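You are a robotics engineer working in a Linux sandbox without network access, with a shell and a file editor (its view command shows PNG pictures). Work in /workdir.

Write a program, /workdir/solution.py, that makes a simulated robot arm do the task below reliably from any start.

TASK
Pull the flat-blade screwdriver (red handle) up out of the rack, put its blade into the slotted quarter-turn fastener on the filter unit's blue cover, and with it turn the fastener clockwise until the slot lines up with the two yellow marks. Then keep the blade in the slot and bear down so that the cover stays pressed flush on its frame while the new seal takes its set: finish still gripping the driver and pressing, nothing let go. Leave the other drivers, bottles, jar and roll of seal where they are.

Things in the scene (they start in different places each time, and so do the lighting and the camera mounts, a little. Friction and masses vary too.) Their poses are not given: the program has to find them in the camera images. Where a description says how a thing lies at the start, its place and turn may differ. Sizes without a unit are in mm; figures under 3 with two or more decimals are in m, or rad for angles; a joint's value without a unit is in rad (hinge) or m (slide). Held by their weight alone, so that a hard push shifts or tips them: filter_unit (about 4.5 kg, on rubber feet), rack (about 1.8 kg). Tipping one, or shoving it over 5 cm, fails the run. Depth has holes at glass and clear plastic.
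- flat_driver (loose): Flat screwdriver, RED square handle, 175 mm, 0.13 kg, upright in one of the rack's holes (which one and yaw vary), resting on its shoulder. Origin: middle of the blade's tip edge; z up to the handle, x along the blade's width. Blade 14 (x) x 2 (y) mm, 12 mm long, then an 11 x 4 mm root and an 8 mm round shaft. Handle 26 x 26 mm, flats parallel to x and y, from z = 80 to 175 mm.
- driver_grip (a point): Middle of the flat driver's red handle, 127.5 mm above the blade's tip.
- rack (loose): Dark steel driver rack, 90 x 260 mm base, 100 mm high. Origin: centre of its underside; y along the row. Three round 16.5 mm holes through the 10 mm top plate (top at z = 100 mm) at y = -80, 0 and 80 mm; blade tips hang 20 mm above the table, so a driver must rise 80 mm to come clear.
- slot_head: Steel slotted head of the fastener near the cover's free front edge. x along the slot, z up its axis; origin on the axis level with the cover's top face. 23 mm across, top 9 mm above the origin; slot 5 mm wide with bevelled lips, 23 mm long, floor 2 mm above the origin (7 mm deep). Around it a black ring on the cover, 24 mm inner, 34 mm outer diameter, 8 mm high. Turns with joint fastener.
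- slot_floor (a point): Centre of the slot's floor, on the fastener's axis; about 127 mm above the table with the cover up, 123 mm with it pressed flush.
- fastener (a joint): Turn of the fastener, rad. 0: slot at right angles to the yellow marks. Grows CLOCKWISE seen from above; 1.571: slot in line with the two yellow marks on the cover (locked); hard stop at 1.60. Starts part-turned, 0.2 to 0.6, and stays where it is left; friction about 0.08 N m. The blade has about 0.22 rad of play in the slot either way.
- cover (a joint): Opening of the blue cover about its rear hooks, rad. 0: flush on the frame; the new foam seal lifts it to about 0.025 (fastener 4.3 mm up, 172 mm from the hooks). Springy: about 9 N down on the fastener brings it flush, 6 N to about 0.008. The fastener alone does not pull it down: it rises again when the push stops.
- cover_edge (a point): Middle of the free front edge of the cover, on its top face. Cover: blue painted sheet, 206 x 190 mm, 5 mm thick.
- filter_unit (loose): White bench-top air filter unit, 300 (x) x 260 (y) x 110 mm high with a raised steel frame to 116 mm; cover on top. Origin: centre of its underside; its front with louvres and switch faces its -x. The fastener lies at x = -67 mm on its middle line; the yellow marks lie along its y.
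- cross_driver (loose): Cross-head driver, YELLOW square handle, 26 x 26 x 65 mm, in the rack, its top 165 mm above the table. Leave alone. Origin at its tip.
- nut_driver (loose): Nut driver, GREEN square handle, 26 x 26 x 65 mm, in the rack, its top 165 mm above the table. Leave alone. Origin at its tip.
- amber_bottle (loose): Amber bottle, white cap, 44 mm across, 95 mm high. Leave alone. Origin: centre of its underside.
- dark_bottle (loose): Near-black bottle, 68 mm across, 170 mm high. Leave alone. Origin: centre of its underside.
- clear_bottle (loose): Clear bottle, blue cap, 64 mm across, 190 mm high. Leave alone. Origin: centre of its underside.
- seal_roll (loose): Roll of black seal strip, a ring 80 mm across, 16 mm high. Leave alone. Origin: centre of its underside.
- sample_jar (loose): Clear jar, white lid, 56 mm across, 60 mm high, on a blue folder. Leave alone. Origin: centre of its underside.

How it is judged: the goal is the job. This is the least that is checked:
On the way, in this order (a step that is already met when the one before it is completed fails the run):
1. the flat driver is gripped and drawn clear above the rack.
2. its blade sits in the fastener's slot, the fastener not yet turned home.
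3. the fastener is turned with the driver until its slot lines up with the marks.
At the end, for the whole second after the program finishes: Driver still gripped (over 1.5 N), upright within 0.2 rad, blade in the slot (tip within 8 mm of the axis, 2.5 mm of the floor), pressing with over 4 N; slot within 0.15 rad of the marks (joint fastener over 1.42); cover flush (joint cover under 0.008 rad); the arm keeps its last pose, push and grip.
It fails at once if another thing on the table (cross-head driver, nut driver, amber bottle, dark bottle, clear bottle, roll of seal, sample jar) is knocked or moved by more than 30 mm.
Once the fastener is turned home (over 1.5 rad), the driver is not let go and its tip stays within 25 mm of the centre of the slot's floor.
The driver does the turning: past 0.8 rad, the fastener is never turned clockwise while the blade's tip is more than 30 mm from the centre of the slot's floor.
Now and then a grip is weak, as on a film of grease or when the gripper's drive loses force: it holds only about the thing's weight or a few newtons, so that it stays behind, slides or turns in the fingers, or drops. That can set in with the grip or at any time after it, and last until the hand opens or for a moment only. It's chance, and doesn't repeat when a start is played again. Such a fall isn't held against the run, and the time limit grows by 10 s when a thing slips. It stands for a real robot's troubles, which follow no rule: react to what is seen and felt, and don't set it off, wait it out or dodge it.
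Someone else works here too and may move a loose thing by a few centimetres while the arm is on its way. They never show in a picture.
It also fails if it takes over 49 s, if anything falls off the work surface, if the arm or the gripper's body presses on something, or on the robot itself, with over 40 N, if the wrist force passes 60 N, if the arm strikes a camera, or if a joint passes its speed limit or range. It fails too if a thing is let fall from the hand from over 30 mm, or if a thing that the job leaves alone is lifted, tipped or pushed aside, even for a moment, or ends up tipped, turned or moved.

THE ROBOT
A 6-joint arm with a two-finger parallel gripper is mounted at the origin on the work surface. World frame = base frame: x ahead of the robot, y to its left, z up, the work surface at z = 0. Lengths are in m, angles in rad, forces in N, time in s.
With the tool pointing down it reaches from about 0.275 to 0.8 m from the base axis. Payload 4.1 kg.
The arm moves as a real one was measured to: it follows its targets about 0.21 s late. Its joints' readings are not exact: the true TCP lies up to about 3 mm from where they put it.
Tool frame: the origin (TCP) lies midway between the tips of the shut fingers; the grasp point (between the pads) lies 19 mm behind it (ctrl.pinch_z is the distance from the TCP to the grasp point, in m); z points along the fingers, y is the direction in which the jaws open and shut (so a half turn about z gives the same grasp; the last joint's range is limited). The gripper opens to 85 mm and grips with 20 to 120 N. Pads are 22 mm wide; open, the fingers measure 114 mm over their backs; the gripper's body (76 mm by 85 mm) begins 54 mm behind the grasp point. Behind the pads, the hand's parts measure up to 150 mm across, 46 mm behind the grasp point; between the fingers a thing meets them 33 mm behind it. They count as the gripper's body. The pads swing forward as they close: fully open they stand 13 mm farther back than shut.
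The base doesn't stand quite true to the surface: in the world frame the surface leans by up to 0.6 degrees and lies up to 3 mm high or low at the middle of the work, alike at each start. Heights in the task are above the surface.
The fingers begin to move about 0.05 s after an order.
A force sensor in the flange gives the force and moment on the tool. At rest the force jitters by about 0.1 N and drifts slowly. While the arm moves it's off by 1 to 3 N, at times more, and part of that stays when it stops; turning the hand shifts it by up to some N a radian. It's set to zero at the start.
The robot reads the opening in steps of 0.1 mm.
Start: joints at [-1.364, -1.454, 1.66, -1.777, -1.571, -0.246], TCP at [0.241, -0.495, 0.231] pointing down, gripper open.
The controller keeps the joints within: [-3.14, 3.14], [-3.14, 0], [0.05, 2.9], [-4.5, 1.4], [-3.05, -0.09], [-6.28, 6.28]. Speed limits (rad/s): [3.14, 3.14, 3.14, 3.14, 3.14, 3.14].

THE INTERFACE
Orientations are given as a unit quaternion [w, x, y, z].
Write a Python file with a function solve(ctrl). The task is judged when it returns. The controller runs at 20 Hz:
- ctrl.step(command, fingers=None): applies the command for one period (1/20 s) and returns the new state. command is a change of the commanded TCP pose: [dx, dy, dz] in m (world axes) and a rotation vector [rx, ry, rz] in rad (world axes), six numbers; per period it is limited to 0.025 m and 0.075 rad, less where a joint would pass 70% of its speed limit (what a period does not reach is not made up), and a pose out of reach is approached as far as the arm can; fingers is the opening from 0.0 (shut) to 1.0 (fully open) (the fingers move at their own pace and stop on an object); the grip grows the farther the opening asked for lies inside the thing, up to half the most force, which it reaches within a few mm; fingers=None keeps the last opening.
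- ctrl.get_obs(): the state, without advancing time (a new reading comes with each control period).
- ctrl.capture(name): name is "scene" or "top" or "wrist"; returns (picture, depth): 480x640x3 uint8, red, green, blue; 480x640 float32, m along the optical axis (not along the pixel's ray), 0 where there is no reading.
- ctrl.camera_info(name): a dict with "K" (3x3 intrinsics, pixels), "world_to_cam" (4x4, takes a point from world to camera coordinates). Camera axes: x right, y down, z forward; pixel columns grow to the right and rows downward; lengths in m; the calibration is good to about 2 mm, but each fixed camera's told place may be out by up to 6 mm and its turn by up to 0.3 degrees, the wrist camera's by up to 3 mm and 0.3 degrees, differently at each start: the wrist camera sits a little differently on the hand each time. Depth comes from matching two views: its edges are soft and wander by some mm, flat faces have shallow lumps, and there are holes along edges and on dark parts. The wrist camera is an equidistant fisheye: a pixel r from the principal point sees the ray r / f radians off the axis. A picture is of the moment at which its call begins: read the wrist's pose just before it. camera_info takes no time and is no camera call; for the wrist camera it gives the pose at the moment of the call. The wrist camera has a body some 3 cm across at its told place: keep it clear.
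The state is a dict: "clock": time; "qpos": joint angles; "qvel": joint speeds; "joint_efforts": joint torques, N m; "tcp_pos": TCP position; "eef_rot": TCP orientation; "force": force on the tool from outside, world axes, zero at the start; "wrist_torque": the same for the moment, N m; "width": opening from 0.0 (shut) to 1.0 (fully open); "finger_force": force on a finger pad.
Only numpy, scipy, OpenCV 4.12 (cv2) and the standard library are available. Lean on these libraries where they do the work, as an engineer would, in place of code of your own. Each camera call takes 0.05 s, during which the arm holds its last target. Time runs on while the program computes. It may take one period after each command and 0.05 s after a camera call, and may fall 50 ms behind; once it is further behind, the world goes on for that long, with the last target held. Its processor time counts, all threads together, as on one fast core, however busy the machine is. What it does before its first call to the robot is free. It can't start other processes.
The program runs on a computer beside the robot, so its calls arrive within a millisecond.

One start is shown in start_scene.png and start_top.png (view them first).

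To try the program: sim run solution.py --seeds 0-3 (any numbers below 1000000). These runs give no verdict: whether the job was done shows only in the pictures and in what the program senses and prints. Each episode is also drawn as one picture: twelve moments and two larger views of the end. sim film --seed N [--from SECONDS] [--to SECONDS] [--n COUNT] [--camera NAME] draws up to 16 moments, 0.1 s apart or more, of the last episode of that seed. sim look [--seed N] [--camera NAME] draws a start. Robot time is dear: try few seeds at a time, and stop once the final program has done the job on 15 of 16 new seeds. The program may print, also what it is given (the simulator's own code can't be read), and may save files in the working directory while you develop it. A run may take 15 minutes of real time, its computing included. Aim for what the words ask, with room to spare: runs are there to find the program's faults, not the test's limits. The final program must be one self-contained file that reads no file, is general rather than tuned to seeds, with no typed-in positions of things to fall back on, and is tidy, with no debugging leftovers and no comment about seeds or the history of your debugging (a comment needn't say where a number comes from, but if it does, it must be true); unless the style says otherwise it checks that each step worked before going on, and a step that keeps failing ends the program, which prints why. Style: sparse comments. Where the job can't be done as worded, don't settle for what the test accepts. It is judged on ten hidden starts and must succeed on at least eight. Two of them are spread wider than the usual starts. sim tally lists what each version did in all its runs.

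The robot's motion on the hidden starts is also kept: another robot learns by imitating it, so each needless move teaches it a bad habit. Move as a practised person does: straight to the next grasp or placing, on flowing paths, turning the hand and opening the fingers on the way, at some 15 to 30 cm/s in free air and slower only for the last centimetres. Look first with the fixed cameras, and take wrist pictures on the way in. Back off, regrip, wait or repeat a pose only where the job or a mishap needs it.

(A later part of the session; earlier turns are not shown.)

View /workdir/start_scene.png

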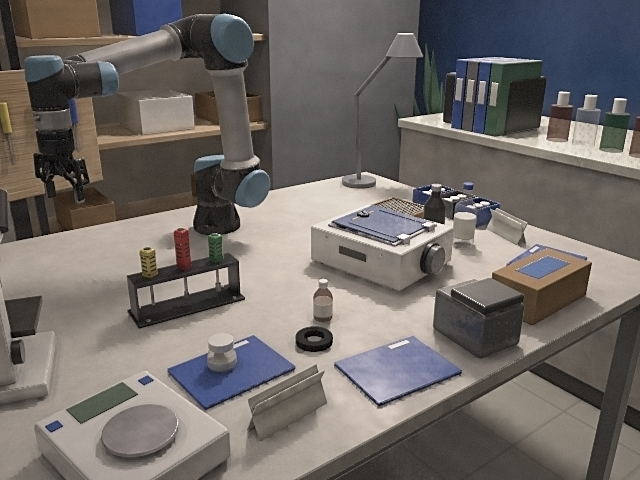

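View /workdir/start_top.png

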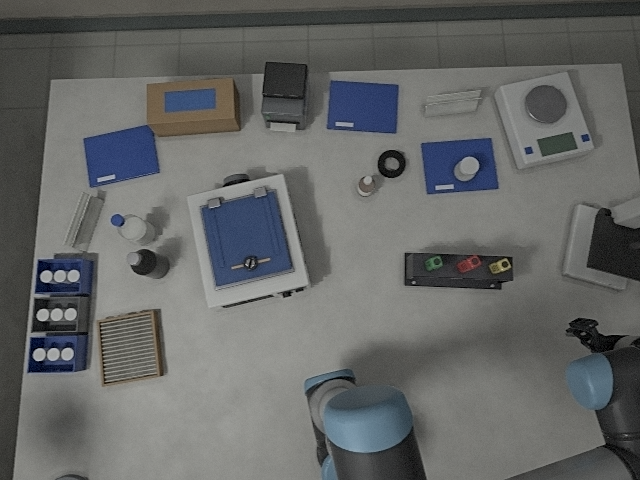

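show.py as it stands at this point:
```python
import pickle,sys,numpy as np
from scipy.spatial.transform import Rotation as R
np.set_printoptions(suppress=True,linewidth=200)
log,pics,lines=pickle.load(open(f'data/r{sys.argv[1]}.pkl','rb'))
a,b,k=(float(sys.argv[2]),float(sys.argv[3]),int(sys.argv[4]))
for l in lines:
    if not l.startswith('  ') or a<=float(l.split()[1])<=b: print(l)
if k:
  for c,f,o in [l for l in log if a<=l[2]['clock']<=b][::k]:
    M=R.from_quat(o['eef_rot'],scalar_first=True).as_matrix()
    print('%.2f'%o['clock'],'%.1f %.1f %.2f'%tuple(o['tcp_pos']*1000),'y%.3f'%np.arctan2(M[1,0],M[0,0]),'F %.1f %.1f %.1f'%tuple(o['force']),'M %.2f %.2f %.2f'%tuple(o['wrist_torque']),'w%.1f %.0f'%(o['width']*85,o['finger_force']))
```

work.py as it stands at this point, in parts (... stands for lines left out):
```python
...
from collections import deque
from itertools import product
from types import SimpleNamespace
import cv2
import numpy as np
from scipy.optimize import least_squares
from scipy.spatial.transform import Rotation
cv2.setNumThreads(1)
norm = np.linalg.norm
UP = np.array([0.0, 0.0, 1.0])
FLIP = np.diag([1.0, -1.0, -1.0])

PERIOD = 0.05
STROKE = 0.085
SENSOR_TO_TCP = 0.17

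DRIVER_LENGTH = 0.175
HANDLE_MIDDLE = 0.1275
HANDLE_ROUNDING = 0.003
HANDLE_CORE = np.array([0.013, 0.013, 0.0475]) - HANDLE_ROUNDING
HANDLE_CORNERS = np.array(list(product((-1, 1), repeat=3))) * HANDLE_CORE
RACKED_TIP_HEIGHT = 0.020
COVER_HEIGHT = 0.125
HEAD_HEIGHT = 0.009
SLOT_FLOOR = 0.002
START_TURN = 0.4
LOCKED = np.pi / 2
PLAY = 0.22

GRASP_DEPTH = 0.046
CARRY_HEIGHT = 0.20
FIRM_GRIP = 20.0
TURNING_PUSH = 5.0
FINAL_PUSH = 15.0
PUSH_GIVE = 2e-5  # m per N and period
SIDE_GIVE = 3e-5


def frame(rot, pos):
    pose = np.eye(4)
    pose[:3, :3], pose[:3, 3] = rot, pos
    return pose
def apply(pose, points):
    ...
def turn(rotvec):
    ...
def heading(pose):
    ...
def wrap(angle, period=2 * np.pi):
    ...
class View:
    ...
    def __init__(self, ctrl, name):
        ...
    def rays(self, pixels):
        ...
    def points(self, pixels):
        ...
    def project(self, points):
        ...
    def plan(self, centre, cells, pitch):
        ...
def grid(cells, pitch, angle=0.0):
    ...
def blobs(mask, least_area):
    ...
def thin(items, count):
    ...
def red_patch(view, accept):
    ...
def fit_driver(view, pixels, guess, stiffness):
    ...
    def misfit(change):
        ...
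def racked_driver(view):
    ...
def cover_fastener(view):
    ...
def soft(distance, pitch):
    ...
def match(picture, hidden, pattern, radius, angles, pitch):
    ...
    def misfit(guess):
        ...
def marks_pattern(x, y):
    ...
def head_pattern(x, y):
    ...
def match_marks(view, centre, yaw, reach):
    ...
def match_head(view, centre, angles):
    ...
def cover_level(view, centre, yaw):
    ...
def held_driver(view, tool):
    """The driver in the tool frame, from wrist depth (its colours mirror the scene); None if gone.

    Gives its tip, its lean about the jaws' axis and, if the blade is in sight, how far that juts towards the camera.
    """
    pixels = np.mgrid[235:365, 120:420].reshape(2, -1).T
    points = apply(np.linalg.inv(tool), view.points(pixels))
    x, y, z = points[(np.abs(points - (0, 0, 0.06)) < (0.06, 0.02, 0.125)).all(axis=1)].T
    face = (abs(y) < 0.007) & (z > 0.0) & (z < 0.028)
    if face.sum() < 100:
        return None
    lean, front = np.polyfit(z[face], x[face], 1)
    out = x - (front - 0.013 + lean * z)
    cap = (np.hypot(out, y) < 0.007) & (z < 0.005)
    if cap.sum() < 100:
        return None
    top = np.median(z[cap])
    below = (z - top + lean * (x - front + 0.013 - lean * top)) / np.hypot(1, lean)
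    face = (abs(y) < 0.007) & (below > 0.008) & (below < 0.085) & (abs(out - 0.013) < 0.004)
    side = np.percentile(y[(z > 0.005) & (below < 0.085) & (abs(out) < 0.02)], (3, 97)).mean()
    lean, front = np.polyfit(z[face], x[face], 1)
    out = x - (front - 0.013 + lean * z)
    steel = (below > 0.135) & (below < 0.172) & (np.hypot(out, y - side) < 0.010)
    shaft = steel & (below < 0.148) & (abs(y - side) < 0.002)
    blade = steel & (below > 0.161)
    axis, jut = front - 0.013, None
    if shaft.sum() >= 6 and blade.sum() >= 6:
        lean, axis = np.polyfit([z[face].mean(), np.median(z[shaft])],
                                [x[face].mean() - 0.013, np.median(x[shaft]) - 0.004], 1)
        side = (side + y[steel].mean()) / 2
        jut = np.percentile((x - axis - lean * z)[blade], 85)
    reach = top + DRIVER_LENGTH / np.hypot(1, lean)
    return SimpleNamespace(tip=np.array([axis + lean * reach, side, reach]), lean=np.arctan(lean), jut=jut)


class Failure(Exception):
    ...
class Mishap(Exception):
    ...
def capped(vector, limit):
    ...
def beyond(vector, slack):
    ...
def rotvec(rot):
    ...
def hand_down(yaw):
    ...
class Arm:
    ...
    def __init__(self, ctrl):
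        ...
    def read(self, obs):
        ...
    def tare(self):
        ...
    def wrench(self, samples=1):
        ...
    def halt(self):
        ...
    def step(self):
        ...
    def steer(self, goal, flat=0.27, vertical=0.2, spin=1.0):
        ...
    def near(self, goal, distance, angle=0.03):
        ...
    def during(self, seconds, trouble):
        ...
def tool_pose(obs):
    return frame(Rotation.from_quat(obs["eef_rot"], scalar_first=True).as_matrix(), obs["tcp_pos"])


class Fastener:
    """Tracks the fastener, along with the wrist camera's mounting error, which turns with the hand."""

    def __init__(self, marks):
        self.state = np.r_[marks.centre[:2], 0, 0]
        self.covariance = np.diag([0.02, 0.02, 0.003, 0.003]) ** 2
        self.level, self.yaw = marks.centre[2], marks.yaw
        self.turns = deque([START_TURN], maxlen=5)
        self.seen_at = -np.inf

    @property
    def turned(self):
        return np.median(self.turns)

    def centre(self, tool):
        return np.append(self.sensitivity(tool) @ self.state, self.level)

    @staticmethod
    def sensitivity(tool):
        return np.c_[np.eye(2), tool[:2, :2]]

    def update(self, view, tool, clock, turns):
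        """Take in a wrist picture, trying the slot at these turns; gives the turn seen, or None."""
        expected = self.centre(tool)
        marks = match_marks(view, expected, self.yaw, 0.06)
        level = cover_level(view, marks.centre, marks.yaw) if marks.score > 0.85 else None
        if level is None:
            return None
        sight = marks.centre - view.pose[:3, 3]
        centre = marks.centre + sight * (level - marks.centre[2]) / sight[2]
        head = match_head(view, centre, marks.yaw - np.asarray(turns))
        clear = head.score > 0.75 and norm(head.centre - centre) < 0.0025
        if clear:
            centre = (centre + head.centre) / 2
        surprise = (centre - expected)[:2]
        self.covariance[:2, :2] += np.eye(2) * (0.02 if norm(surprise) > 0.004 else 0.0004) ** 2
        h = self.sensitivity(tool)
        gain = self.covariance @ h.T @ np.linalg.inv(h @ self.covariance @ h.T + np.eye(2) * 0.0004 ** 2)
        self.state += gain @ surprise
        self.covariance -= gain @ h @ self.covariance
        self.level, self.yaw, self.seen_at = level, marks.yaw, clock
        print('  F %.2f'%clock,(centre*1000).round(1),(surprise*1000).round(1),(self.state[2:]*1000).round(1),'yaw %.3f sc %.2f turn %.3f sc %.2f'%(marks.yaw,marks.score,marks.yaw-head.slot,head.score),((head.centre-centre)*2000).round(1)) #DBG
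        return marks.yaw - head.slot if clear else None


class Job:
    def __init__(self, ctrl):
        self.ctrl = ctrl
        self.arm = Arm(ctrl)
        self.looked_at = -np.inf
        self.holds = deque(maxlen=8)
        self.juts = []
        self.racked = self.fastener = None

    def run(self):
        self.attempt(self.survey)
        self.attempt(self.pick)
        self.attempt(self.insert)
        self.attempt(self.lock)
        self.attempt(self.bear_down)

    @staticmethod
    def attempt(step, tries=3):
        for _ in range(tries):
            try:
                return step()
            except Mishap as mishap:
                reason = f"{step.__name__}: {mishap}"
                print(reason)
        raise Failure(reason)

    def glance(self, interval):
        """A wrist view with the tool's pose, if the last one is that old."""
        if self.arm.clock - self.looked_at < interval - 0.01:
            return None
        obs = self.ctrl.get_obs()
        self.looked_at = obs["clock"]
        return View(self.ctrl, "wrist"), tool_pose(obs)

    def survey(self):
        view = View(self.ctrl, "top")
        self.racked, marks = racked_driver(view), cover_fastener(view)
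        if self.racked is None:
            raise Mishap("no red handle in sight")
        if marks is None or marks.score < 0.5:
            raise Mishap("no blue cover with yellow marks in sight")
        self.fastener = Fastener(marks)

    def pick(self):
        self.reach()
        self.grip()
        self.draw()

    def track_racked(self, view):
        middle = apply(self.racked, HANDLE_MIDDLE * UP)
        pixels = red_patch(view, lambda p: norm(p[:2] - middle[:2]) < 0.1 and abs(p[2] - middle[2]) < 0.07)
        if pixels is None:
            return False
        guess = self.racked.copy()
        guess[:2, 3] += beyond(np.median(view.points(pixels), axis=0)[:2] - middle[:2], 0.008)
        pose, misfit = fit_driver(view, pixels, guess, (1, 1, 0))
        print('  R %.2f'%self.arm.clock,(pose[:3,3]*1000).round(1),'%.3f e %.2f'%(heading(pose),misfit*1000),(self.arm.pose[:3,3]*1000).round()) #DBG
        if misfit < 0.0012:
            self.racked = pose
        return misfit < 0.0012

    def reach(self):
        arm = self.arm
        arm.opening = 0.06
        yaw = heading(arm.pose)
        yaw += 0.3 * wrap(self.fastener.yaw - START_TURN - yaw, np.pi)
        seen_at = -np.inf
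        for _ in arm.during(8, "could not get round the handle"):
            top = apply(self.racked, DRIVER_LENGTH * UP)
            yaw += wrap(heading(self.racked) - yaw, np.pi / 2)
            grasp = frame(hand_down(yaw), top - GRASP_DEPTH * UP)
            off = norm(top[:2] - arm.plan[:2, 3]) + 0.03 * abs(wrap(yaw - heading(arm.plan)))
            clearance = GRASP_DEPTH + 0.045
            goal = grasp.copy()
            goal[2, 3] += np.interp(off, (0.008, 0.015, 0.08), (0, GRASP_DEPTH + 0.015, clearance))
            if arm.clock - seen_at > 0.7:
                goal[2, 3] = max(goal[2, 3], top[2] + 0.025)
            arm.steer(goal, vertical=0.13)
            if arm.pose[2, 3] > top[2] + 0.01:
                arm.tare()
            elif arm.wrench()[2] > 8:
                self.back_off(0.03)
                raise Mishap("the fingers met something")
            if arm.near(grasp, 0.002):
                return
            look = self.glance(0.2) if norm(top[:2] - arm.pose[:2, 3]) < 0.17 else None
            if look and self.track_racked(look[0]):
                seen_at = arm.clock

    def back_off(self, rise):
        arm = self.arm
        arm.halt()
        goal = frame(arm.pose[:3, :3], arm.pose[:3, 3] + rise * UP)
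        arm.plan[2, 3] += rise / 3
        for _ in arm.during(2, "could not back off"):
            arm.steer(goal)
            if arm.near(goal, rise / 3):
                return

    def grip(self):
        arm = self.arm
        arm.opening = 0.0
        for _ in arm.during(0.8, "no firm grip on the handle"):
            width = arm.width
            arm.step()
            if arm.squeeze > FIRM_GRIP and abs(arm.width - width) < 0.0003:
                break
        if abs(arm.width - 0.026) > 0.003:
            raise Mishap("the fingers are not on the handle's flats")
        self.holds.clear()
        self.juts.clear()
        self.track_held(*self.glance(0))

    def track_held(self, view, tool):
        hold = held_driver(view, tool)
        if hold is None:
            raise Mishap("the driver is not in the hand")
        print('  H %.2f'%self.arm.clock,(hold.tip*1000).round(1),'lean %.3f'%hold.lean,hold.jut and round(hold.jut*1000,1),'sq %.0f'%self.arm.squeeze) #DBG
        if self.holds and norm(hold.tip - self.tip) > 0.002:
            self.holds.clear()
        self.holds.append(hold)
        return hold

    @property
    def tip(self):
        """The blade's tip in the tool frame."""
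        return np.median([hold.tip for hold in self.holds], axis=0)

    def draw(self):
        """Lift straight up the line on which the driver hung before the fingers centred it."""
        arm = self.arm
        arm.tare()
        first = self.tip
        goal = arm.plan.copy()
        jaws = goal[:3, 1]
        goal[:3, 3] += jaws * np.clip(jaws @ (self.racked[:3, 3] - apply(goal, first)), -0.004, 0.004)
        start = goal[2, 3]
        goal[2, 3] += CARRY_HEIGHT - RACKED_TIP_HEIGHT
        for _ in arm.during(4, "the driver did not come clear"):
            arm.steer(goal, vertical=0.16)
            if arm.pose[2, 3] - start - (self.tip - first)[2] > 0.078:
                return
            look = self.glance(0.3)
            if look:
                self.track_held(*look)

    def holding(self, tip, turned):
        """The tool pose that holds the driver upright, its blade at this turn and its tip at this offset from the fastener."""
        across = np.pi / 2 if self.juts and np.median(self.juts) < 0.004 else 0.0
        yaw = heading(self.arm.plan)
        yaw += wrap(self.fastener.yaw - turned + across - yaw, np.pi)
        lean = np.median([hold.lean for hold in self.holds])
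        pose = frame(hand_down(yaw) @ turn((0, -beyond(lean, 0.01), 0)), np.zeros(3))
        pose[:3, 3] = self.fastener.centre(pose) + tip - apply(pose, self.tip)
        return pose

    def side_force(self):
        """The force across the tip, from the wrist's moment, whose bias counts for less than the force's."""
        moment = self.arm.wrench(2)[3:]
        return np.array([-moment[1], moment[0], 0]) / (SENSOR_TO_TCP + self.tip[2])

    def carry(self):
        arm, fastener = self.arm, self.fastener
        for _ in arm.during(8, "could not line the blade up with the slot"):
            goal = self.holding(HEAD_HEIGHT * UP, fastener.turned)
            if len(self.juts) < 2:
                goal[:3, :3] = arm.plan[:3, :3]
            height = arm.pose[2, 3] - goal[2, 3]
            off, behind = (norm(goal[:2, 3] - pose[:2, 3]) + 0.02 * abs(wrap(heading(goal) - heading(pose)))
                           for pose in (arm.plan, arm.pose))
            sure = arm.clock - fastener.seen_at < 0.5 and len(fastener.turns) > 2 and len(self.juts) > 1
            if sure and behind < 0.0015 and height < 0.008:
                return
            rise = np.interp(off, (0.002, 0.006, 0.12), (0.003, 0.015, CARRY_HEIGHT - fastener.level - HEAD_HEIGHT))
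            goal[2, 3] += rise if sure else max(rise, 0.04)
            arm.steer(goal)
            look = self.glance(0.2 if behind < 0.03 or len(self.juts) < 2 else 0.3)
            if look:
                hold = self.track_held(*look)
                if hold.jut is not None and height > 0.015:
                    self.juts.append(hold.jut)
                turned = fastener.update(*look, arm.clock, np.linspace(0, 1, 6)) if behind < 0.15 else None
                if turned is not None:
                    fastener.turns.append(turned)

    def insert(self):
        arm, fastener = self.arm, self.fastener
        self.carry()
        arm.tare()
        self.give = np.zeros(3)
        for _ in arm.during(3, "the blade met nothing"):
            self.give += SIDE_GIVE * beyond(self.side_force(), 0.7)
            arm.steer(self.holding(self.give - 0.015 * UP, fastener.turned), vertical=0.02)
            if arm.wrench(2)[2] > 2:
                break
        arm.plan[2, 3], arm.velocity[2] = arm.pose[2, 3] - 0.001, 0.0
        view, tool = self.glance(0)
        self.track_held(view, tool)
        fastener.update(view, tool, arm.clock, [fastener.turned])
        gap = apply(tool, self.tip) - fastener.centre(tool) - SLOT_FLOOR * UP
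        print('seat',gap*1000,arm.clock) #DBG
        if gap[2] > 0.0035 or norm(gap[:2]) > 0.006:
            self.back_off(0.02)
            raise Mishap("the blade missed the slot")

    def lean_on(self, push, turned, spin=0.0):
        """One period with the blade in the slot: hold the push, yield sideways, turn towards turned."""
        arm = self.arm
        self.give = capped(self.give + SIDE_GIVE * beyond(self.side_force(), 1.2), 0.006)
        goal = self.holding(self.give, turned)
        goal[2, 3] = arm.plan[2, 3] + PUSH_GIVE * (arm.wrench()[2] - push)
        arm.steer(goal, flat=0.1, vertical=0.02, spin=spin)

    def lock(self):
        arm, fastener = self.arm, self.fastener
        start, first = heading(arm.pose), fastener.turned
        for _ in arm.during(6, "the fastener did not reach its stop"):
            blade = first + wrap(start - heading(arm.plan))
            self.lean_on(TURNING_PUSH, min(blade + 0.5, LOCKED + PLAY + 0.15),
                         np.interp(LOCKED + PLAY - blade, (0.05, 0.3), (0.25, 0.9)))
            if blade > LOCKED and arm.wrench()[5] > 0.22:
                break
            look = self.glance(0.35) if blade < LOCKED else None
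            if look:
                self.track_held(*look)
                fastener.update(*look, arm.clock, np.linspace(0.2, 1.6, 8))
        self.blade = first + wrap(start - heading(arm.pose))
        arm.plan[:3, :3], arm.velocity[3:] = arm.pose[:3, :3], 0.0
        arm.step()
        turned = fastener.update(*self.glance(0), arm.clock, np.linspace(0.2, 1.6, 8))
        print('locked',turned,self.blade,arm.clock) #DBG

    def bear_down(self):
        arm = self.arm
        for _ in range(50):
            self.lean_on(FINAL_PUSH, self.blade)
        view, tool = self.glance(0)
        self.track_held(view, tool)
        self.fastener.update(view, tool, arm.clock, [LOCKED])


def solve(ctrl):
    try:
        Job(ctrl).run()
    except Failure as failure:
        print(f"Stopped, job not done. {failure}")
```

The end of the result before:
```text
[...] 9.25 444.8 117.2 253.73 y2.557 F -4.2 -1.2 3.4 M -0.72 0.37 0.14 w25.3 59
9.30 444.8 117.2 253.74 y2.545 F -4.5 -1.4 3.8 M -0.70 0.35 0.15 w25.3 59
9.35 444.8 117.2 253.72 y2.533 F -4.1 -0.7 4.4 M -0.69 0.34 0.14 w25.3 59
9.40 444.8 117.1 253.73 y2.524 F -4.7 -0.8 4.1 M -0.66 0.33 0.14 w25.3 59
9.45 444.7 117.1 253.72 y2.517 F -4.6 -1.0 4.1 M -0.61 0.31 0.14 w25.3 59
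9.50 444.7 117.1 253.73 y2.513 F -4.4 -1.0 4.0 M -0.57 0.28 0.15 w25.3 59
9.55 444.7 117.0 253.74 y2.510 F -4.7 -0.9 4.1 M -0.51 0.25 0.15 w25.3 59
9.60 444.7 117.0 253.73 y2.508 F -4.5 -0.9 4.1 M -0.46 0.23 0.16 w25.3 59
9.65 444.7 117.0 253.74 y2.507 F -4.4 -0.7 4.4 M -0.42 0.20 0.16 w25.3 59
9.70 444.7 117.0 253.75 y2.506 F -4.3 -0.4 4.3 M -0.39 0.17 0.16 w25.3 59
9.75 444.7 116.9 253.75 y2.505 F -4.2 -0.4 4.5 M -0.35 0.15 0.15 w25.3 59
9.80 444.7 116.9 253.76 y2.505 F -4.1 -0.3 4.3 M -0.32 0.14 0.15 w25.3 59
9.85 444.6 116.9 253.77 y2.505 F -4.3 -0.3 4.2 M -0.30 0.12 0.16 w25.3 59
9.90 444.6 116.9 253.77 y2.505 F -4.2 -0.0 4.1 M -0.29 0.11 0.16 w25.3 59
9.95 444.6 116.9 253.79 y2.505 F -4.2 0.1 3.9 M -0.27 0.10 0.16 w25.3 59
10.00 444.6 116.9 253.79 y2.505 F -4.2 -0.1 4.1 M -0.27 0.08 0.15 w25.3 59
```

```bash
cd /workdir; cat > lib.py <<'E'
import pickle,glob,time
from work import *
np.set_printoptions(precision=4,suppress=True,linewidth=200)
class C:
    def __init__(s,i,im,z): s.i,s.im,s.z=i,im,z
    def camera_info(s,n): return s.i
    def capture(s,n): return s.im,s.z
def pics(k):
    out=[]
    for f in sorted(glob.glob(f'data/r{k}.pkl.*')): out+=pickle.load(open(f,'rb'))
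    out=out[:pickle.load(open(f'data/r{k}.pkl','rb'))[1]]
    return [(n,o['clock'],View(C(i,im,z),n),tool_pose(o)) for n,o,i,im,z in out]
E
cat > t4.py <<'E'
from lib import *
import sys
ims=[]
P=pics(sys.argv[1]);f=cover_fastener(P[0][2])
for n,t,v,T in [p for p in P if p[0]=='wrist'][-6:]:
    m=match_marks(v,np.r_[T[:2,3],.124],f.yaw,.03);m.centre[2]=cover_level(v,m.centre,m.yaw);m=match_marks(v,m.centre,f.yaw,.01)
    h=match_head(v,m.centre,m.yaw-np.linspace(.2,1.8,9));print(t,m,m.yaw-h.slot,h.score,wrap(m.yaw-heading(T),np.pi/2))
    a=v.plan(m.centre+.009*UP,150,.0002)[0][::-1,:,::-1]
    ims.append(np.vstack([a,cv2.resize(v.rgb[190:265,268:343,::-1],(301,301),interpolation=2)]))
cv2.imwrite('a.png',np.hstack(ims).astype(np.uint8))
E
python3 t4.py 46224; python3 show.py 46224 10 14 8 | tail -9
```

View /workdir/a.png

```text
6.1 namespace(centre=array([0.4446, 0.1211, 0.1254]), yaw=np.float64(6.017711521639211), score=np.float64(0.980932878003007)) 0.48400741792473667 0.8411252839926529 0.4967937362399857
6.8 namespace(centre=array([0.4446, 0.1211, 0.1237]), yaw=np.float64(6.019001897537583), score=np.float64(0.9816079844445332)) 0.49014684351576765 0.7196436044432816 0.4957322639576196
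7.15 namespace(centre=array([0.4445, 0.1209, 0.123 ]), yaw=np.float64(6.017153953406408), score=np.float64(0.9839082943497227)) 0.5140276579808019 0.7050673828165831 0.5761679712893004
7.5 namespace(centre=array([0.4451, 0.12  , 0.1234]), yaw=np.float64(6.015524800870836), score=np.float64(0.9828273394649443)) 0.5209241996768528 0.7576986301476251 -0.715361834551465
7.85 namespace(centre=array([0.4455, 0.119 , 0.1234]), yaw=np.float64(6.016204257491817), score=np.float64(0.9841232125449205)) 0.8216341455798446 0.7566777619940787 -0.4011098990624218
13.8 namespace(centre=array([0.445 , 0.1165, 0.123 ]), yaw=np.float64(6.020864708283935), score=np.float64(0.9801853173685727)) 1.589760725813 0.8777940917416578 0.3746229218290855
10.40 444.6 116.9 253.82 y2.505 F -4.2 -0.0 3.8 M -0.24 0.07 0.16 w25.3 59
10.80 444.6 116.9 253.81 y2.505 F -4.1 -0.1 4.1 M -0.26 0.08 0.16 w25.3 59
11.20 444.6 116.9 253.80 y2.505 F -4.0 0.1 4.1 M -0.25 0.08 0.16 w25.3 59
11.60 444.6 116.9 253.79 y2.505 F -4.2 -0.2 4.0 M -0.25 0.08 0.15 w25.3 59
12.00 444.6 116.9 253.80 y2.505 F -3.8 -0.1 3.9 M -0.25 0.08 0.15 w25.3 59
12.40 444.6 116.9 253.82 y2.505 F -3.9 -0.3 4.0 M -0.25 0.08 0.15 w25.3 59
12.80 444.6 116.9 253.80 y2.505 F -3.8 -0.1 3.8 M -0.25 0.07 0.15 w25.3 59
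13.20 444.6 116.9 253.81 y2.505 F -3.9 -0.1 3.9 M -0.25 0.08 0.15 w25.3 59
13.60 444.6 116.9 253.81 y2.505 F -4.1 -0.4 4.1 M -0.25 0.07 0.16 w25.3 59
```

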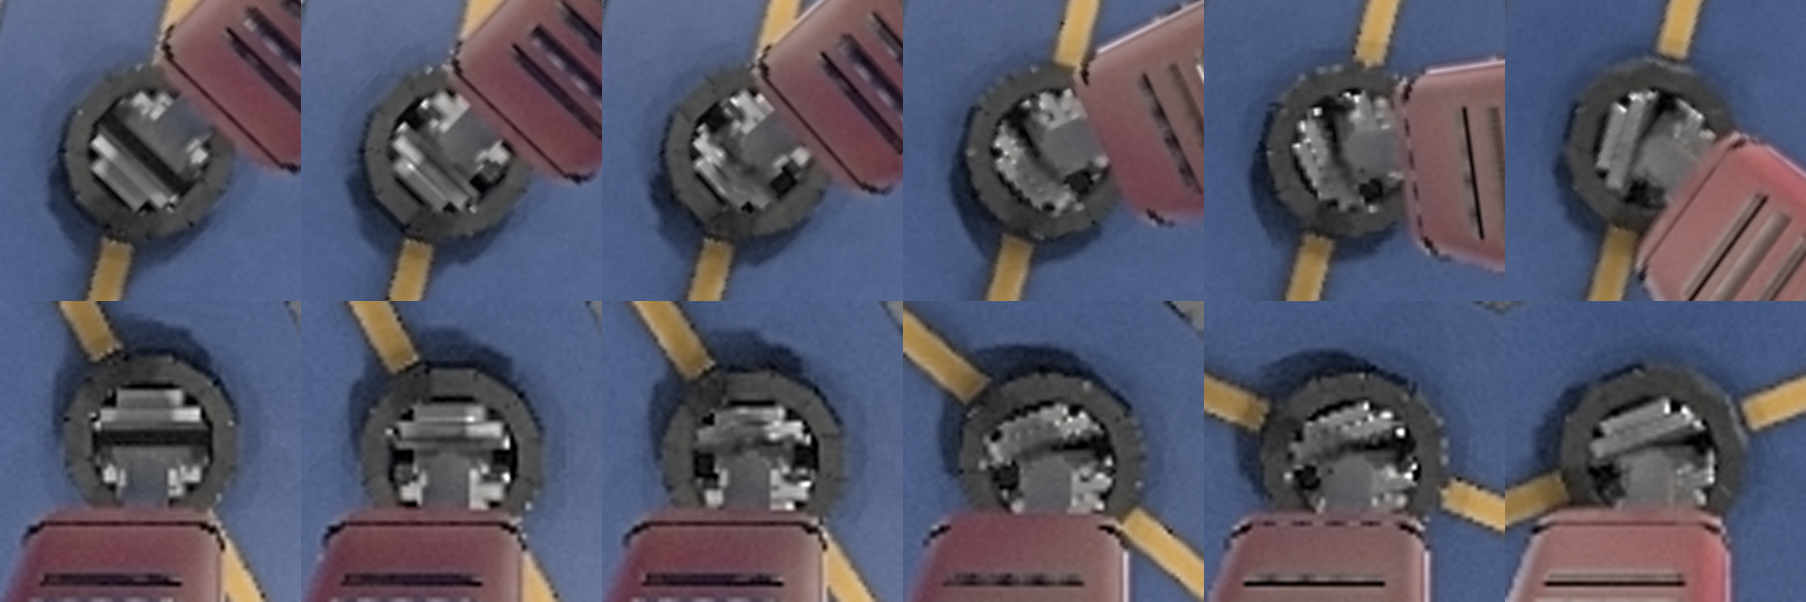

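```bash
cd /workdir; sim film --seed 3 --from 4.5 --to 17 --n 16 --camera wrist; sim tally
```

```text
picture: /workdir/pics/part_0_3.png
version 1, probe.py: 6 runs, on seeds 0-5; peak wrist force 0 N, highest fall 0 mm, largest shift of a thing to be left alone 0 mm
version 2, probe2.py: 4 runs, on seeds 0-3; peak wrist force 4 N, highest fall 1 mm, largest shift of a thing to be left alone 3 mm
version 3, dev.py: 2 runs, on seeds 2-3; peak wrist force 18 N, highest fall 0 mm, largest shift of a thing to be left alone 0 mm
version 4, dev.py: 1 runs, on seeds 2; peak wrist force 6 N, highest fall 0 mm, largest shift of a thing to be left alone 0 mm
The program as it stands hasn't run.
```

View /workdir/pics/part_0_3.png

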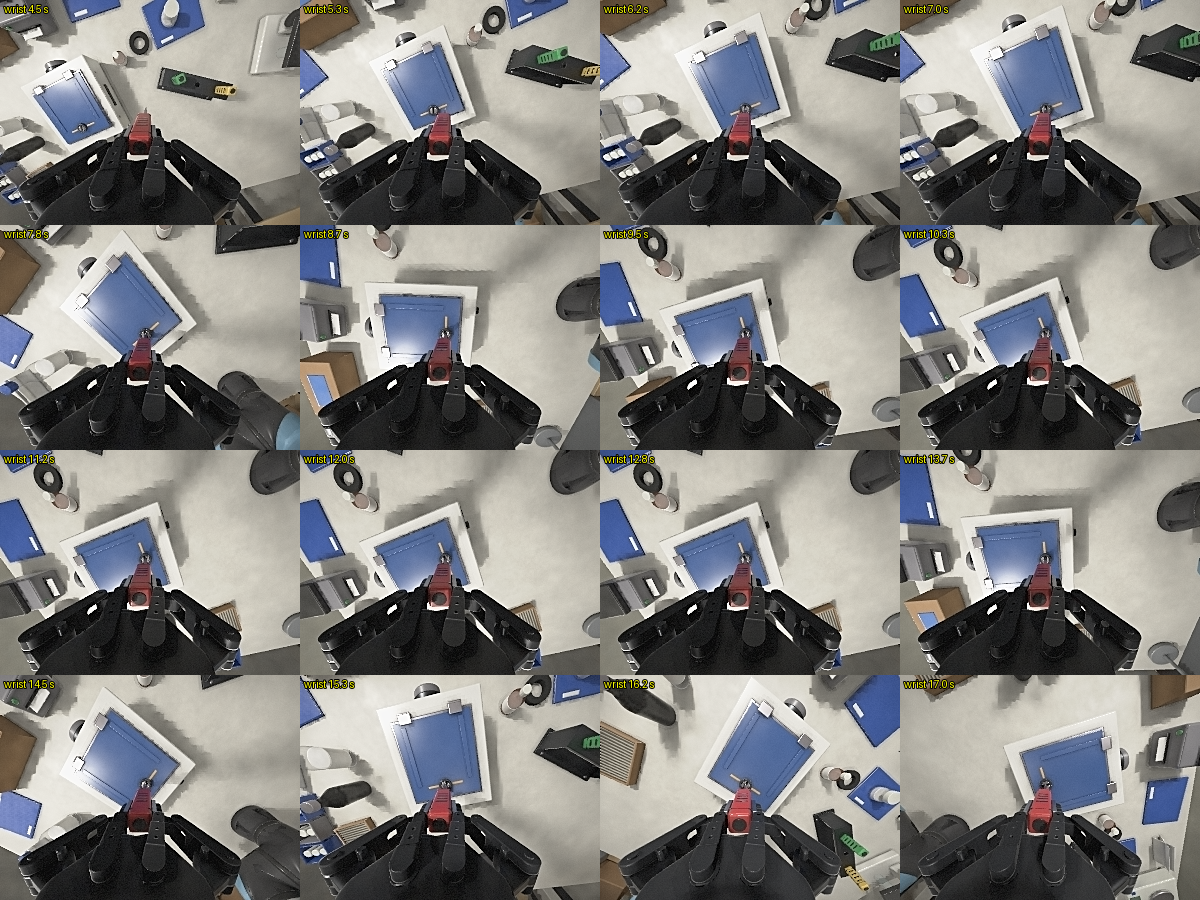

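```bash
cd /workdir; python3 - <<'E'
s=open('work.py').read()
def rep(a,b):
    global s
    assert s.count(a)==1,a
    s=s.replace(a,b)
rep("PLAY = 0.22\n","PLAY = 0.22\nGREATEST_PLAY = 0.6\n")
rep("HANDLE_MIDDLE = 0.1275\n","CAP_HEIGHT = 0.001\nHANDLE_WIDTH = 0.026\nHANDLE_MIDDLE = 0.1275\n")
rep("top = np.median(z[cap])","top = np.median(z[cap]) + CAP_HEIGHT")
rep("SENSOR_TO_TCP = 0.17","SENSOR_TO_TCP = 0.2")
rep("TURNING_PUSH = 5.0","TURNING_PUSH = 4.5")
rep("SIDE_GIVE = 3e-5","SIDE_GIVE = 4e-5")
rep("clear = head.score > 0.75","clear = head.score > 0.65")
rep("        if clear:\n            centre = (centre","        if clear and head.score > 0.8:\n            centre = (centre")
s=s[:s.index("class Job:")]+'''class Job:
    def __init__(self, ctrl):
        self.ctrl = ctrl
        self.arm = Arm(ctrl)
        self.looked_at = -np.inf
        self.holds = deque(maxlen=8)
        self.juts = []
        self.give = np.zeros(3)
        self.racked = self.fastener = self.free_level = None

    def run(self):
        self.attempt(self.survey)
        self.attempt(self.pick, tries=4)
        self.attempt(self.fasten, tries=5)

    @staticmethod
    def attempt(step, tries=3):
        for _ in range(tries):
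            try:
                return step()
            except Mishap as mishap:
                reason = f"{step.__name__}: {mishap}"
                print(reason)
        raise Failure(reason)

    def glance(self, interval=0.0):
        """A wrist view with the tool's pose, if the last one is that old."""
        if self.arm.clock - self.looked_at < interval - 0.01 and interval:
            return None
        obs = self.ctrl.get_obs()
        self.looked_at = obs["clock"]
        return View(self.ctrl, "wrist"), tool_pose(obs)

    def back_off(self, rise):
        arm = self.arm
        arm.halt()
        goal = frame(arm.pose[:3, :3], arm.pose[:3, 3] + rise * UP)
        arm.plan[2, 3] += rise / 3
        for _ in arm.during(2, "could not back off"):
            arm.steer(goal)
            if arm.near(goal, rise / 4):
                return

    def survey(self):
        view = View(self.ctrl, "top")
        self.racked, marks = racked_driver(view), cover_fastener(view)
        if self.racked is None:
            raise Mishap("no red handle in sight")
        if marks is None or marks.score < 0.5:
            raise Mishap("no blue cover with yellow marks in sight")
        self.fastener = Fastener(marks)

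    def pick(self):
        self.reach()
        try:
            self.grip()
            self.juts.clear()
            self.draw()
        except Mishap:
            self.put_back()
            raise

    def track_racked(self, view):
        middle = apply(self.racked, HANDLE_MIDDLE * UP)
        pixels = red_patch(view, lambda p: norm(p[:2] - middle[:2]) < 0.1 and abs(p[2] - middle[2]) < 0.07)
        if pixels is None:
            return False
        guess = self.racked.copy()
        guess[:2, 3] += beyond(np.median(view.points(pixels), axis=0)[:2] - middle[:2], 0.008)
        pose, misfit = fit_driver(view, pixels, guess, (1, 1, 0))
        print('  R %.2f'%self.arm.clock,(pose[:3,3]*1000).round(1),'%.3f e %.2f'%(heading(pose),misfit*1000),(self.arm.pose[:3,3]*1000).round()) #DBG
        if misfit < 0.0013:
            self.racked = pose
        return misfit < 0.0013

    def reach(self):
        arm = self.arm
        arm.opening = WIDE_OPEN
        yaw = heading(arm.pose)
        yaw += 0.3 * wrap(self.fastener.yaw - START_TURN - yaw, np.pi)
        seen_at = -np.inf
        for _ in arm.during(7, "could not get round the handle"):
            look = self.glance(0.2) if norm(self.racked[:2, 3] - arm.pose[:2, 3]) < 0.12 else None
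            if look and self.track_racked(look[0]):
                seen_at = arm.clock
            top = apply(self.racked, DRIVER_LENGTH * UP)
            yaw += wrap(heading(self.racked) - yaw, np.pi / 2)
            grasp = frame(hand_down(yaw), top - GRASP_DEPTH * UP)
            off = norm(top[:2] - arm.plan[:2, 3]) + 0.03 * abs(wrap(yaw - heading(arm.plan)))
            goal = grasp.copy()
            goal[2, 3] += np.interp(off, (0.008, 0.015, 0.08), (0, GRASP_DEPTH + 0.015, GRASP_DEPTH + 0.045))
            if arm.clock - seen_at > 0.7:
                goal[2, 3] = max(goal[2, 3], top[2] + 0.025)
            around = arm.pose[2, 3] < top[2] + 0.005
            if not around:
                arm.tare()
            elif arm.wrench()[2] > 8 or off > 0.016:
                self.back_off(top[2] + 0.025 - arm.pose[2, 3])
                raise Mishap("the handle is not where it was")
            arm.steer(goal, vertical=0.13)
            if arm.near(grasp, 0.002):
                return

    def grip(self):
        arm = self.arm
        arm.opening = 0.0
        for _ in arm.during(0.7, "no firm grip on the handle"):
            width = arm.width
            arm.step()
            if arm.squeeze > FIRM_GRIP and abs(arm.width - width) < 0.0003:
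                break
        if abs(arm.width - HANDLE_WIDTH) > 0.003:
            raise Mishap("the fingers are not on the handle's flats")
        self.holds.clear()
        if self.track_held(*self.glance()) is None:
            raise Mishap("the handle is not seen between the fingers")

    def release(self, opening):
        arm = self.arm
        arm.opening = opening
        for _ in arm.during(1, "the fingers did not open"):
            arm.step()
            if arm.width > opening - 0.004:
                return

    def track_held(self, view, tool):
        hold = held_driver(view, tool)
        print('  H %.2f'%self.arm.clock,hold and '%.1f %.1f %.1f lean %.3f jut %s'%(*hold.tip*1000,hold.lean,hold.jut and round(hold.jut*1000,1)),'sq %.0f'%self.arm.squeeze) #DBG
        if hold is not None:
            if self.holds and norm(hold.tip - self.tip) > 0.002:
                self.holds.clear()
            self.holds.append(hold)
        return hold

    @property
    def tip(self):
        """The blade's tip in the tool frame."""
        return np.median([hold.tip for hold in self.holds], axis=0)

    def check_held(self):
        if self.arm.width < HANDLE_WIDTH - 0.008:
            raise Failure("the driver fell from the hand")

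    def draw(self):
        """Lift straight up the line on which the driver hung before the fingers centred it."""
        arm = self.arm
        arm.tare()
        first = self.tip
        goal = arm.plan.copy()
        jaws = goal[:3, 1]
        goal[:3, 3] += jaws * np.clip(jaws @ (self.racked[:3, 3] - apply(goal, first)), -0.004, 0.004)
        start = goal[2, 3]
        goal[2, 3] += CARRY_HEIGHT - RACKED_TIP_HEIGHT
        for _ in arm.during(4, "the driver did not come clear"):
            arm.steer(goal, vertical=0.16)
            if arm.squeeze < FIRM_GRIP or self.tip[2] - first[2] > 0.002:
                raise Mishap("the grip is weak")
            if arm.wrench()[2] < -8:
                raise Mishap("the blade caught in the rack")
            if arm.pose[2, 3] - start > 0.078:
                return
            look = self.glance(0.25)
            if look and self.track_held(*look) is None:
                raise Mishap("the driver stayed behind")

    def put_back(self):
        """Lower the driver onto its shoulder, if it is still held, and open the hand."""
        arm = self.arm
        arm.halt()
        goal = arm.pose.copy()
        for _ in arm.during(3, "could not lower the driver"):
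            if not self.holds or abs(arm.width - HANDLE_WIDTH) > 0.003:
                break
            goal[2, 3] = self.racked[2, 3] + self.tip[2] + 0.001
            if arm.pose[2, 3] < goal[2, 3] + 0.003 or arm.wrench()[2] > 6:
                break
            arm.steer(goal, vertical=0.12)
            look = self.glance(0.2)
            if look:
                self.track_held(*look)
        arm.halt()
        self.holds.clear()
        self.release(WIDE_OPEN)

    def fasten(self):
        self.carry()
        try:
            self.insert()
            self.lock()
        except Mishap:
            self.back_off(0.018)
            self.fastener.turns.clear()
            raise
        self.attempt(self.bear_down)

    def blade_turn(self, tool):
        """The turn of the fastener at which its slot would lie along the blade."""
        across = np.pi / 2 if self.juts and np.median(self.juts) < 0.004 else 0.0
        return 1 + wrap(self.fastener.yaw + across - heading(tool) - 1, np.pi)

    def upright(self, turned):
        """The tool's orientation that holds the driver upright with its blade at this turn."""
        yaw = heading(self.arm.plan) + wrap(self.blade_turn(self.arm.plan) - turned, np.pi)
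        lean = np.median([hold.lean for hold in self.holds])
        return hand_down(yaw) @ turn((0, -beyond(lean, 0.015), 0))

    def carry(self):
        arm, fastener = self.arm, self.fastener
        for _ in arm.during(8, "could not line the blade up with the slot"):
            self.check_held()
            rot = self.upright(fastener.turned) if len(self.juts) > 1 else arm.plan[:3, :3]
            goal = frame(rot, fastener.centre(rot) + HEAD_HEIGHT * UP - rot @ self.tip)
            height = arm.pose[2, 3] - goal[2, 3]
            off, behind = (norm(goal[:2, 3] - pose[:2, 3]) + 0.02 * abs(wrap(heading(goal) - heading(pose)))
                           for pose in (arm.plan, arm.pose))
            sure = arm.clock - fastener.seen_at < 0.5 and len(fastener.turns) > 1 and len(self.juts) > 1
            if sure and behind < 0.0015 and height < 0.008:
                return
            rise = np.interp(off, (0.002, 0.006, 0.12), (0.003, 0.015, CARRY_HEIGHT - fastener.level - HEAD_HEIGHT))
            goal[2, 3] += rise if sure else max(rise, np.clip(arm.plan[2, 3] - goal[2, 3], 0.012, 0.04))
            arm.steer(goal)
            look = self.glance(0.2 if behind < 0.03 or len(self.juts) < 2 else 0.3)
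            if look:
                hold = self.track_held(*look)
                if hold and hold.jut is not None and height > 0.015:
                    self.juts.append(hold.jut)
                if behind < 0.15:
                    fastener.update(*look, arm.clock)

    def yield_sideways(self, slack):
        """Give way to the force across the tip, taken from the moment, whose bias counts for less."""
        moment = self.arm.wrench(2)[3:]
        force = np.array([-moment[1], moment[0], 0]) / (SENSOR_TO_TCP + self.tip[2])
        self.give = capped(self.give + SIDE_GIVE * beyond(force, slack), 0.006)
        rot = self.arm.plan[:3, :3]
        return self.fastener.centre(rot) + self.give - rot @ self.tip

    def inspect(self, view, tool):
        """Check that the blade is down in the slot; gives the slot's turn, if that is clearly seen."""
        self.track_held(view, tool)
        turned = self.fastener.update(view, tool, self.arm.clock)
        gap = apply(tool, self.tip) - self.fastener.centre(tool) - SLOT_FLOOR * UP
        print('  G %.2f'%self.arm.clock,(gap*1000).round(1),'blade %.3f'%self.blade_turn(tool),turned) #DBG
        if gap[2] > 0.003 or norm(gap[:2]) > 0.007:
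            raise Mishap("the blade is not in the slot")
        return turned

    def insert(self):
        arm = self.arm
        arm.tare()
        self.give, self.free_level = np.zeros(3), self.fastener.level
        for _ in arm.during(2, "the blade met nothing"):
            self.check_held()
            arm.steer(frame(self.upright(self.fastener.turned), self.yield_sideways(0.6) - 0.03 * UP), vertical=0.02)
            sunk = self.free_level - apply(arm.pose, self.tip)[2]
            if arm.wrench(2)[2] > 1.8 or sunk > 0.003:
                break
        arm.plan[2, 3], arm.velocity[2] = arm.pose[2, 3] - 0.001, 0.0
        arm.step()
        self.inspect(*self.glance())

    def lean_on(self, push, turned, spin=0.2):
        """One period with the blade in the slot: hold the push, yield sideways, turn towards turned."""
        arm = self.arm
        self.check_held()
        goal = frame(self.upright(turned), self.yield_sideways(1.0))
        goal[2, 3] = arm.plan[2, 3] + PUSH_GIVE * (arm.wrench()[2] - push)
        arm.steer(goal, flat=0.1, vertical=0.02, spin=spin)

    def regrip(self):
        """Stand the driver in the slot and grip it afresh before it can topple."""
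        arm = self.arm
        blade = self.blade_turn(arm.pose) - 0.05
        for _ in range(30):
            self.lean_on(0.0, blade)
            if arm.wrench(3)[2] < 2.2 and norm(arm.velocity[3:]) < 0.01 and arm.near(arm.plan, 0.001, 0.01):
                break
        self.release(HANDLE_WIDTH + 0.012)
        self.grip()

    def lock(self):
        arm = self.arm
        play, gripped_at, regrips = PLAY, self.tip[2], 0
        for _ in arm.during(12, "the slot did not come round to the marks"):
            may_let_go = self.blade_turn(arm.plan) < LOCKED - 0.1 and self.fastener.turned < LOCKED - 0.2
            if may_let_go and regrips < 2 and (arm.squeeze < FIRM_GRIP or abs(self.tip[2] - gripped_at) > 0.002):
                print("lock: the grip is weak")
                self.attempt(self.regrip)
                play, gripped_at, regrips = PLAY, self.tip[2], regrips + 1
            left = LOCKED + play - self.blade_turn(arm.plan)
            self.lean_on(TURNING_PUSH, self.blade_turn(arm.plan) + np.clip(left, 0, 1), spin=0.9)
            stopped = arm.wrench()[5] > STOP_TORQUE
            if stopped:
                arm.plan[:3, :3], arm.velocity[3:] = arm.pose[:3, :3], 0.0
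            look = self.glance(0.25)
            turned = self.inspect(*look) if look else None
            if turned is None:
                continue
            if turned > LOCKED - (0.1 if stopped else 0.04):
                return
            play = max(play, self.blade_turn(look[1]) - turned)
            if play > GREATEST_PLAY:
                raise Mishap("the fastener does not follow the blade")

    def bear_down(self):
        arm = self.arm
        blade = self.blade_turn(arm.plan)
        heights = deque(maxlen=8)
        for _ in arm.during(8, "the push did not settle"):
            self.lean_on(FINAL_PUSH, blade)
            heights.append(arm.plan[2, 3])
            if len(heights) == heights.maxlen and np.ptp(heights) < 0.0002:
                break
        turned = self.inspect(*self.glance())
        print('end turned',turned,'blade %.2f sunk %.1f push %.1f'%(blade,1000*(self.free_level-self.fastener.level),arm.wrench(4)[2]),'tip',(self.tip*1000).round(1),'gap',((apply(arm.pose,self.tip)-self.fastener.centre(arm.pose))*1000-[0,0,2]).round(1),'jut',np.round(np.percentile(self.juts,(0,50,100))*1000,1),'e',(self.fastener.state[2:]*1000).round(1),'Mz %.2f'%arm.wrench(4)[5]) #DBG
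        if turned is not None and turned < LOCKED - 0.08:
            self.lock()
            raise Mishap("the slot fell short of the marks")
        if self.free_level - self.fastener.level < 0.003:
            raise Mishap("the cover is not flush")


def solve(ctrl):
    try:
        Job(ctrl).run()
    except Failure as failure:
        print(f"Stopped, job not done. {failure}")
'''
rep('''        self.turns = deque([START_TURN], maxlen=5)
''','''        self.turned, self.turns = START_TURN, deque(maxlen=3)
''')
rep('''    @property
    def turned(self):
        return np.median(self.turns)

''','')
rep('''clock, turns):
        """Take in a wrist picture, trying the slot at these turns; gives the turn seen, or None."""''','''clock):
        """Take in a wrist picture; gives the slot's turn, if that is clearly seen."""''')
rep("marks.yaw - np.asarray(turns))","marks.yaw - np.linspace(0, 1.6, 9))")
rep('''        return marks.yaw - head.slot if clear else None
''','''        if not clear:
            return None
        self.turns.append(marks.yaw - head.slot)
        self.turned = np.median(self.turns)
        return self.turns[-1]
''')
rep("FIRM_GRIP = 20.0\n","WIDE_OPEN = 0.06\nFIRM_GRIP = 20.0\nSTOP_TORQUE = 0.3\n")
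open('work.py','w').write(s)
E
rm data/r*; cat work.py wrap.txt > dev.py; sim run dev.py --seeds 3-8
```

```text
seed 3: ran (14.8 s)
  peaks (forces smoothed over 0.04 s; joint_speed as a share of its limit): {'wrist_N': 13.31, 'joint_speed': 0.31}; upsets: ['filter_unit was moved 25 mm at 6.0 s']
  printed:
    12.40 end turned 1.5618391190656895 blade 1.93 sunk 5.9 push 13.8 tip [ -0.3   0.4 128.4] gap [-0.5 -0.6 -0.1] jut [4.2 5.4 6.1] e [-1.5 -0.5] Mz 0.09
    data/r24588.pkl T 12.40 fz end 12.3 -> 12.5 sq 61 weak [] [] 0
seed 4: ran (14.3 s)
  peaks (forces smoothed over 0.04 s; joint_speed as a share of its limit): {'wrist_N': 12.69, 'joint_speed': 0.51}
  printed:
    11.90 end turned 1.5944749273720111 blade 1.94 sunk 5.4 push 13.9 tip [ -0.7  -0.2 128.3] gap [ 0.8 -0.2 -0.3] jut [2.1 2.2 2.9] e [-0.5 -1.2] Mz 0.17
    data/r37450.pkl T 11.90 fz end 12.9 -> 13.1 sq 60 weak [] [] 0
seed 5: ran (14.1 s)
  peaks (forces smoothed over 0.04 s; joint_speed as a share of its limit): {'wrist_N': 12.9, 'joint_speed': 0.31}
  printed:
    11.70 end turned 1.5858415487116178 blade 1.90 sunk 5.6 push 13.7 tip [ -0.8   0.4 128.3] gap [-0.4  0.1  0.6] jut [2.2 2.7 2.8] e [ 1.1 -0.2] Mz -0.11
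    data/r43173.pkl T 11.70 fz end 12.8 -> 12.9 sq 61 weak [] [] 0
seed 6: ran (14.35 s)
  peaks (forces smoothed over 0.04 s; joint_speed as a share of its limit): {'wrist_N': 12.4, 'joint_speed': 0.48}
  printed:
    11.95 end turned 1.5833152010581069 blade 1.92 sunk 5.5 push 13.9 tip [ -0.8   0.6 128.4] gap [1.2 0.5 0.4] jut [1.6 2.  2.3] e [-1.6 -0.3] Mz -0.15
    data/r3347.pkl T 11.95 fz end 12.7 -> 12.9 sq 61 weak [] [] 0
seed 7: ran (17.9 s)
  peaks (forces smoothed over 0.04 s; joint_speed as a share of its limit): {'wrist_N': 12.65, 'joint_speed': 0.5}
  printed:
    4.05 pick: the driver stayed behind
    15.50 end turned 1.581104496054948 blade 1.91 sunk 5.5 push 13.9 tip [ -1.   -1.  118.3] gap [0.2 0.1 0.6] jut [2.  2.4 2.6] e [-2.  -1.5] Mz 0.13
    data/r25599.pkl T 15.50 fz end 12.5 -> 12.6 sq 65 weak [4.95] [13.1] 140
seed 8: ran (13.7 s)
  peaks (forces smoothed over 0.04 s; joint_speed as a share of its limit): {'wrist_N': 12.79, 'joint_speed': 0.31}
  printed:
    11.30 end turned 1.593190198420946 blade 1.92 sunk 5.6 push 13.7 tip [ -0.6  -0.6 128.4] gap [ 0.6 -0.1  0.2] jut [5.6 6.  6.5] e [-2.2 -1.1] Mz 0.21
    data/r34552.pkl T 11.30 fz end 12.7 -> 12.8 sq 61 weak [] [] 0
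seed 3 drawn, picture: /workdir/pics/film_19_3.png
seed 4 drawn, picture: /workdir/pics/film_19_4.png
seed 5 drawn, picture: /workdir/pics/film_19_5.png
seed 6 drawn, picture: /workdir/pics/film_19_6.png
seed 7 drawn, picture: /workdir/pics/film_19_7.png
seed 8 drawn, picture: /workdir/pics/film_19_8.png
6 run
```

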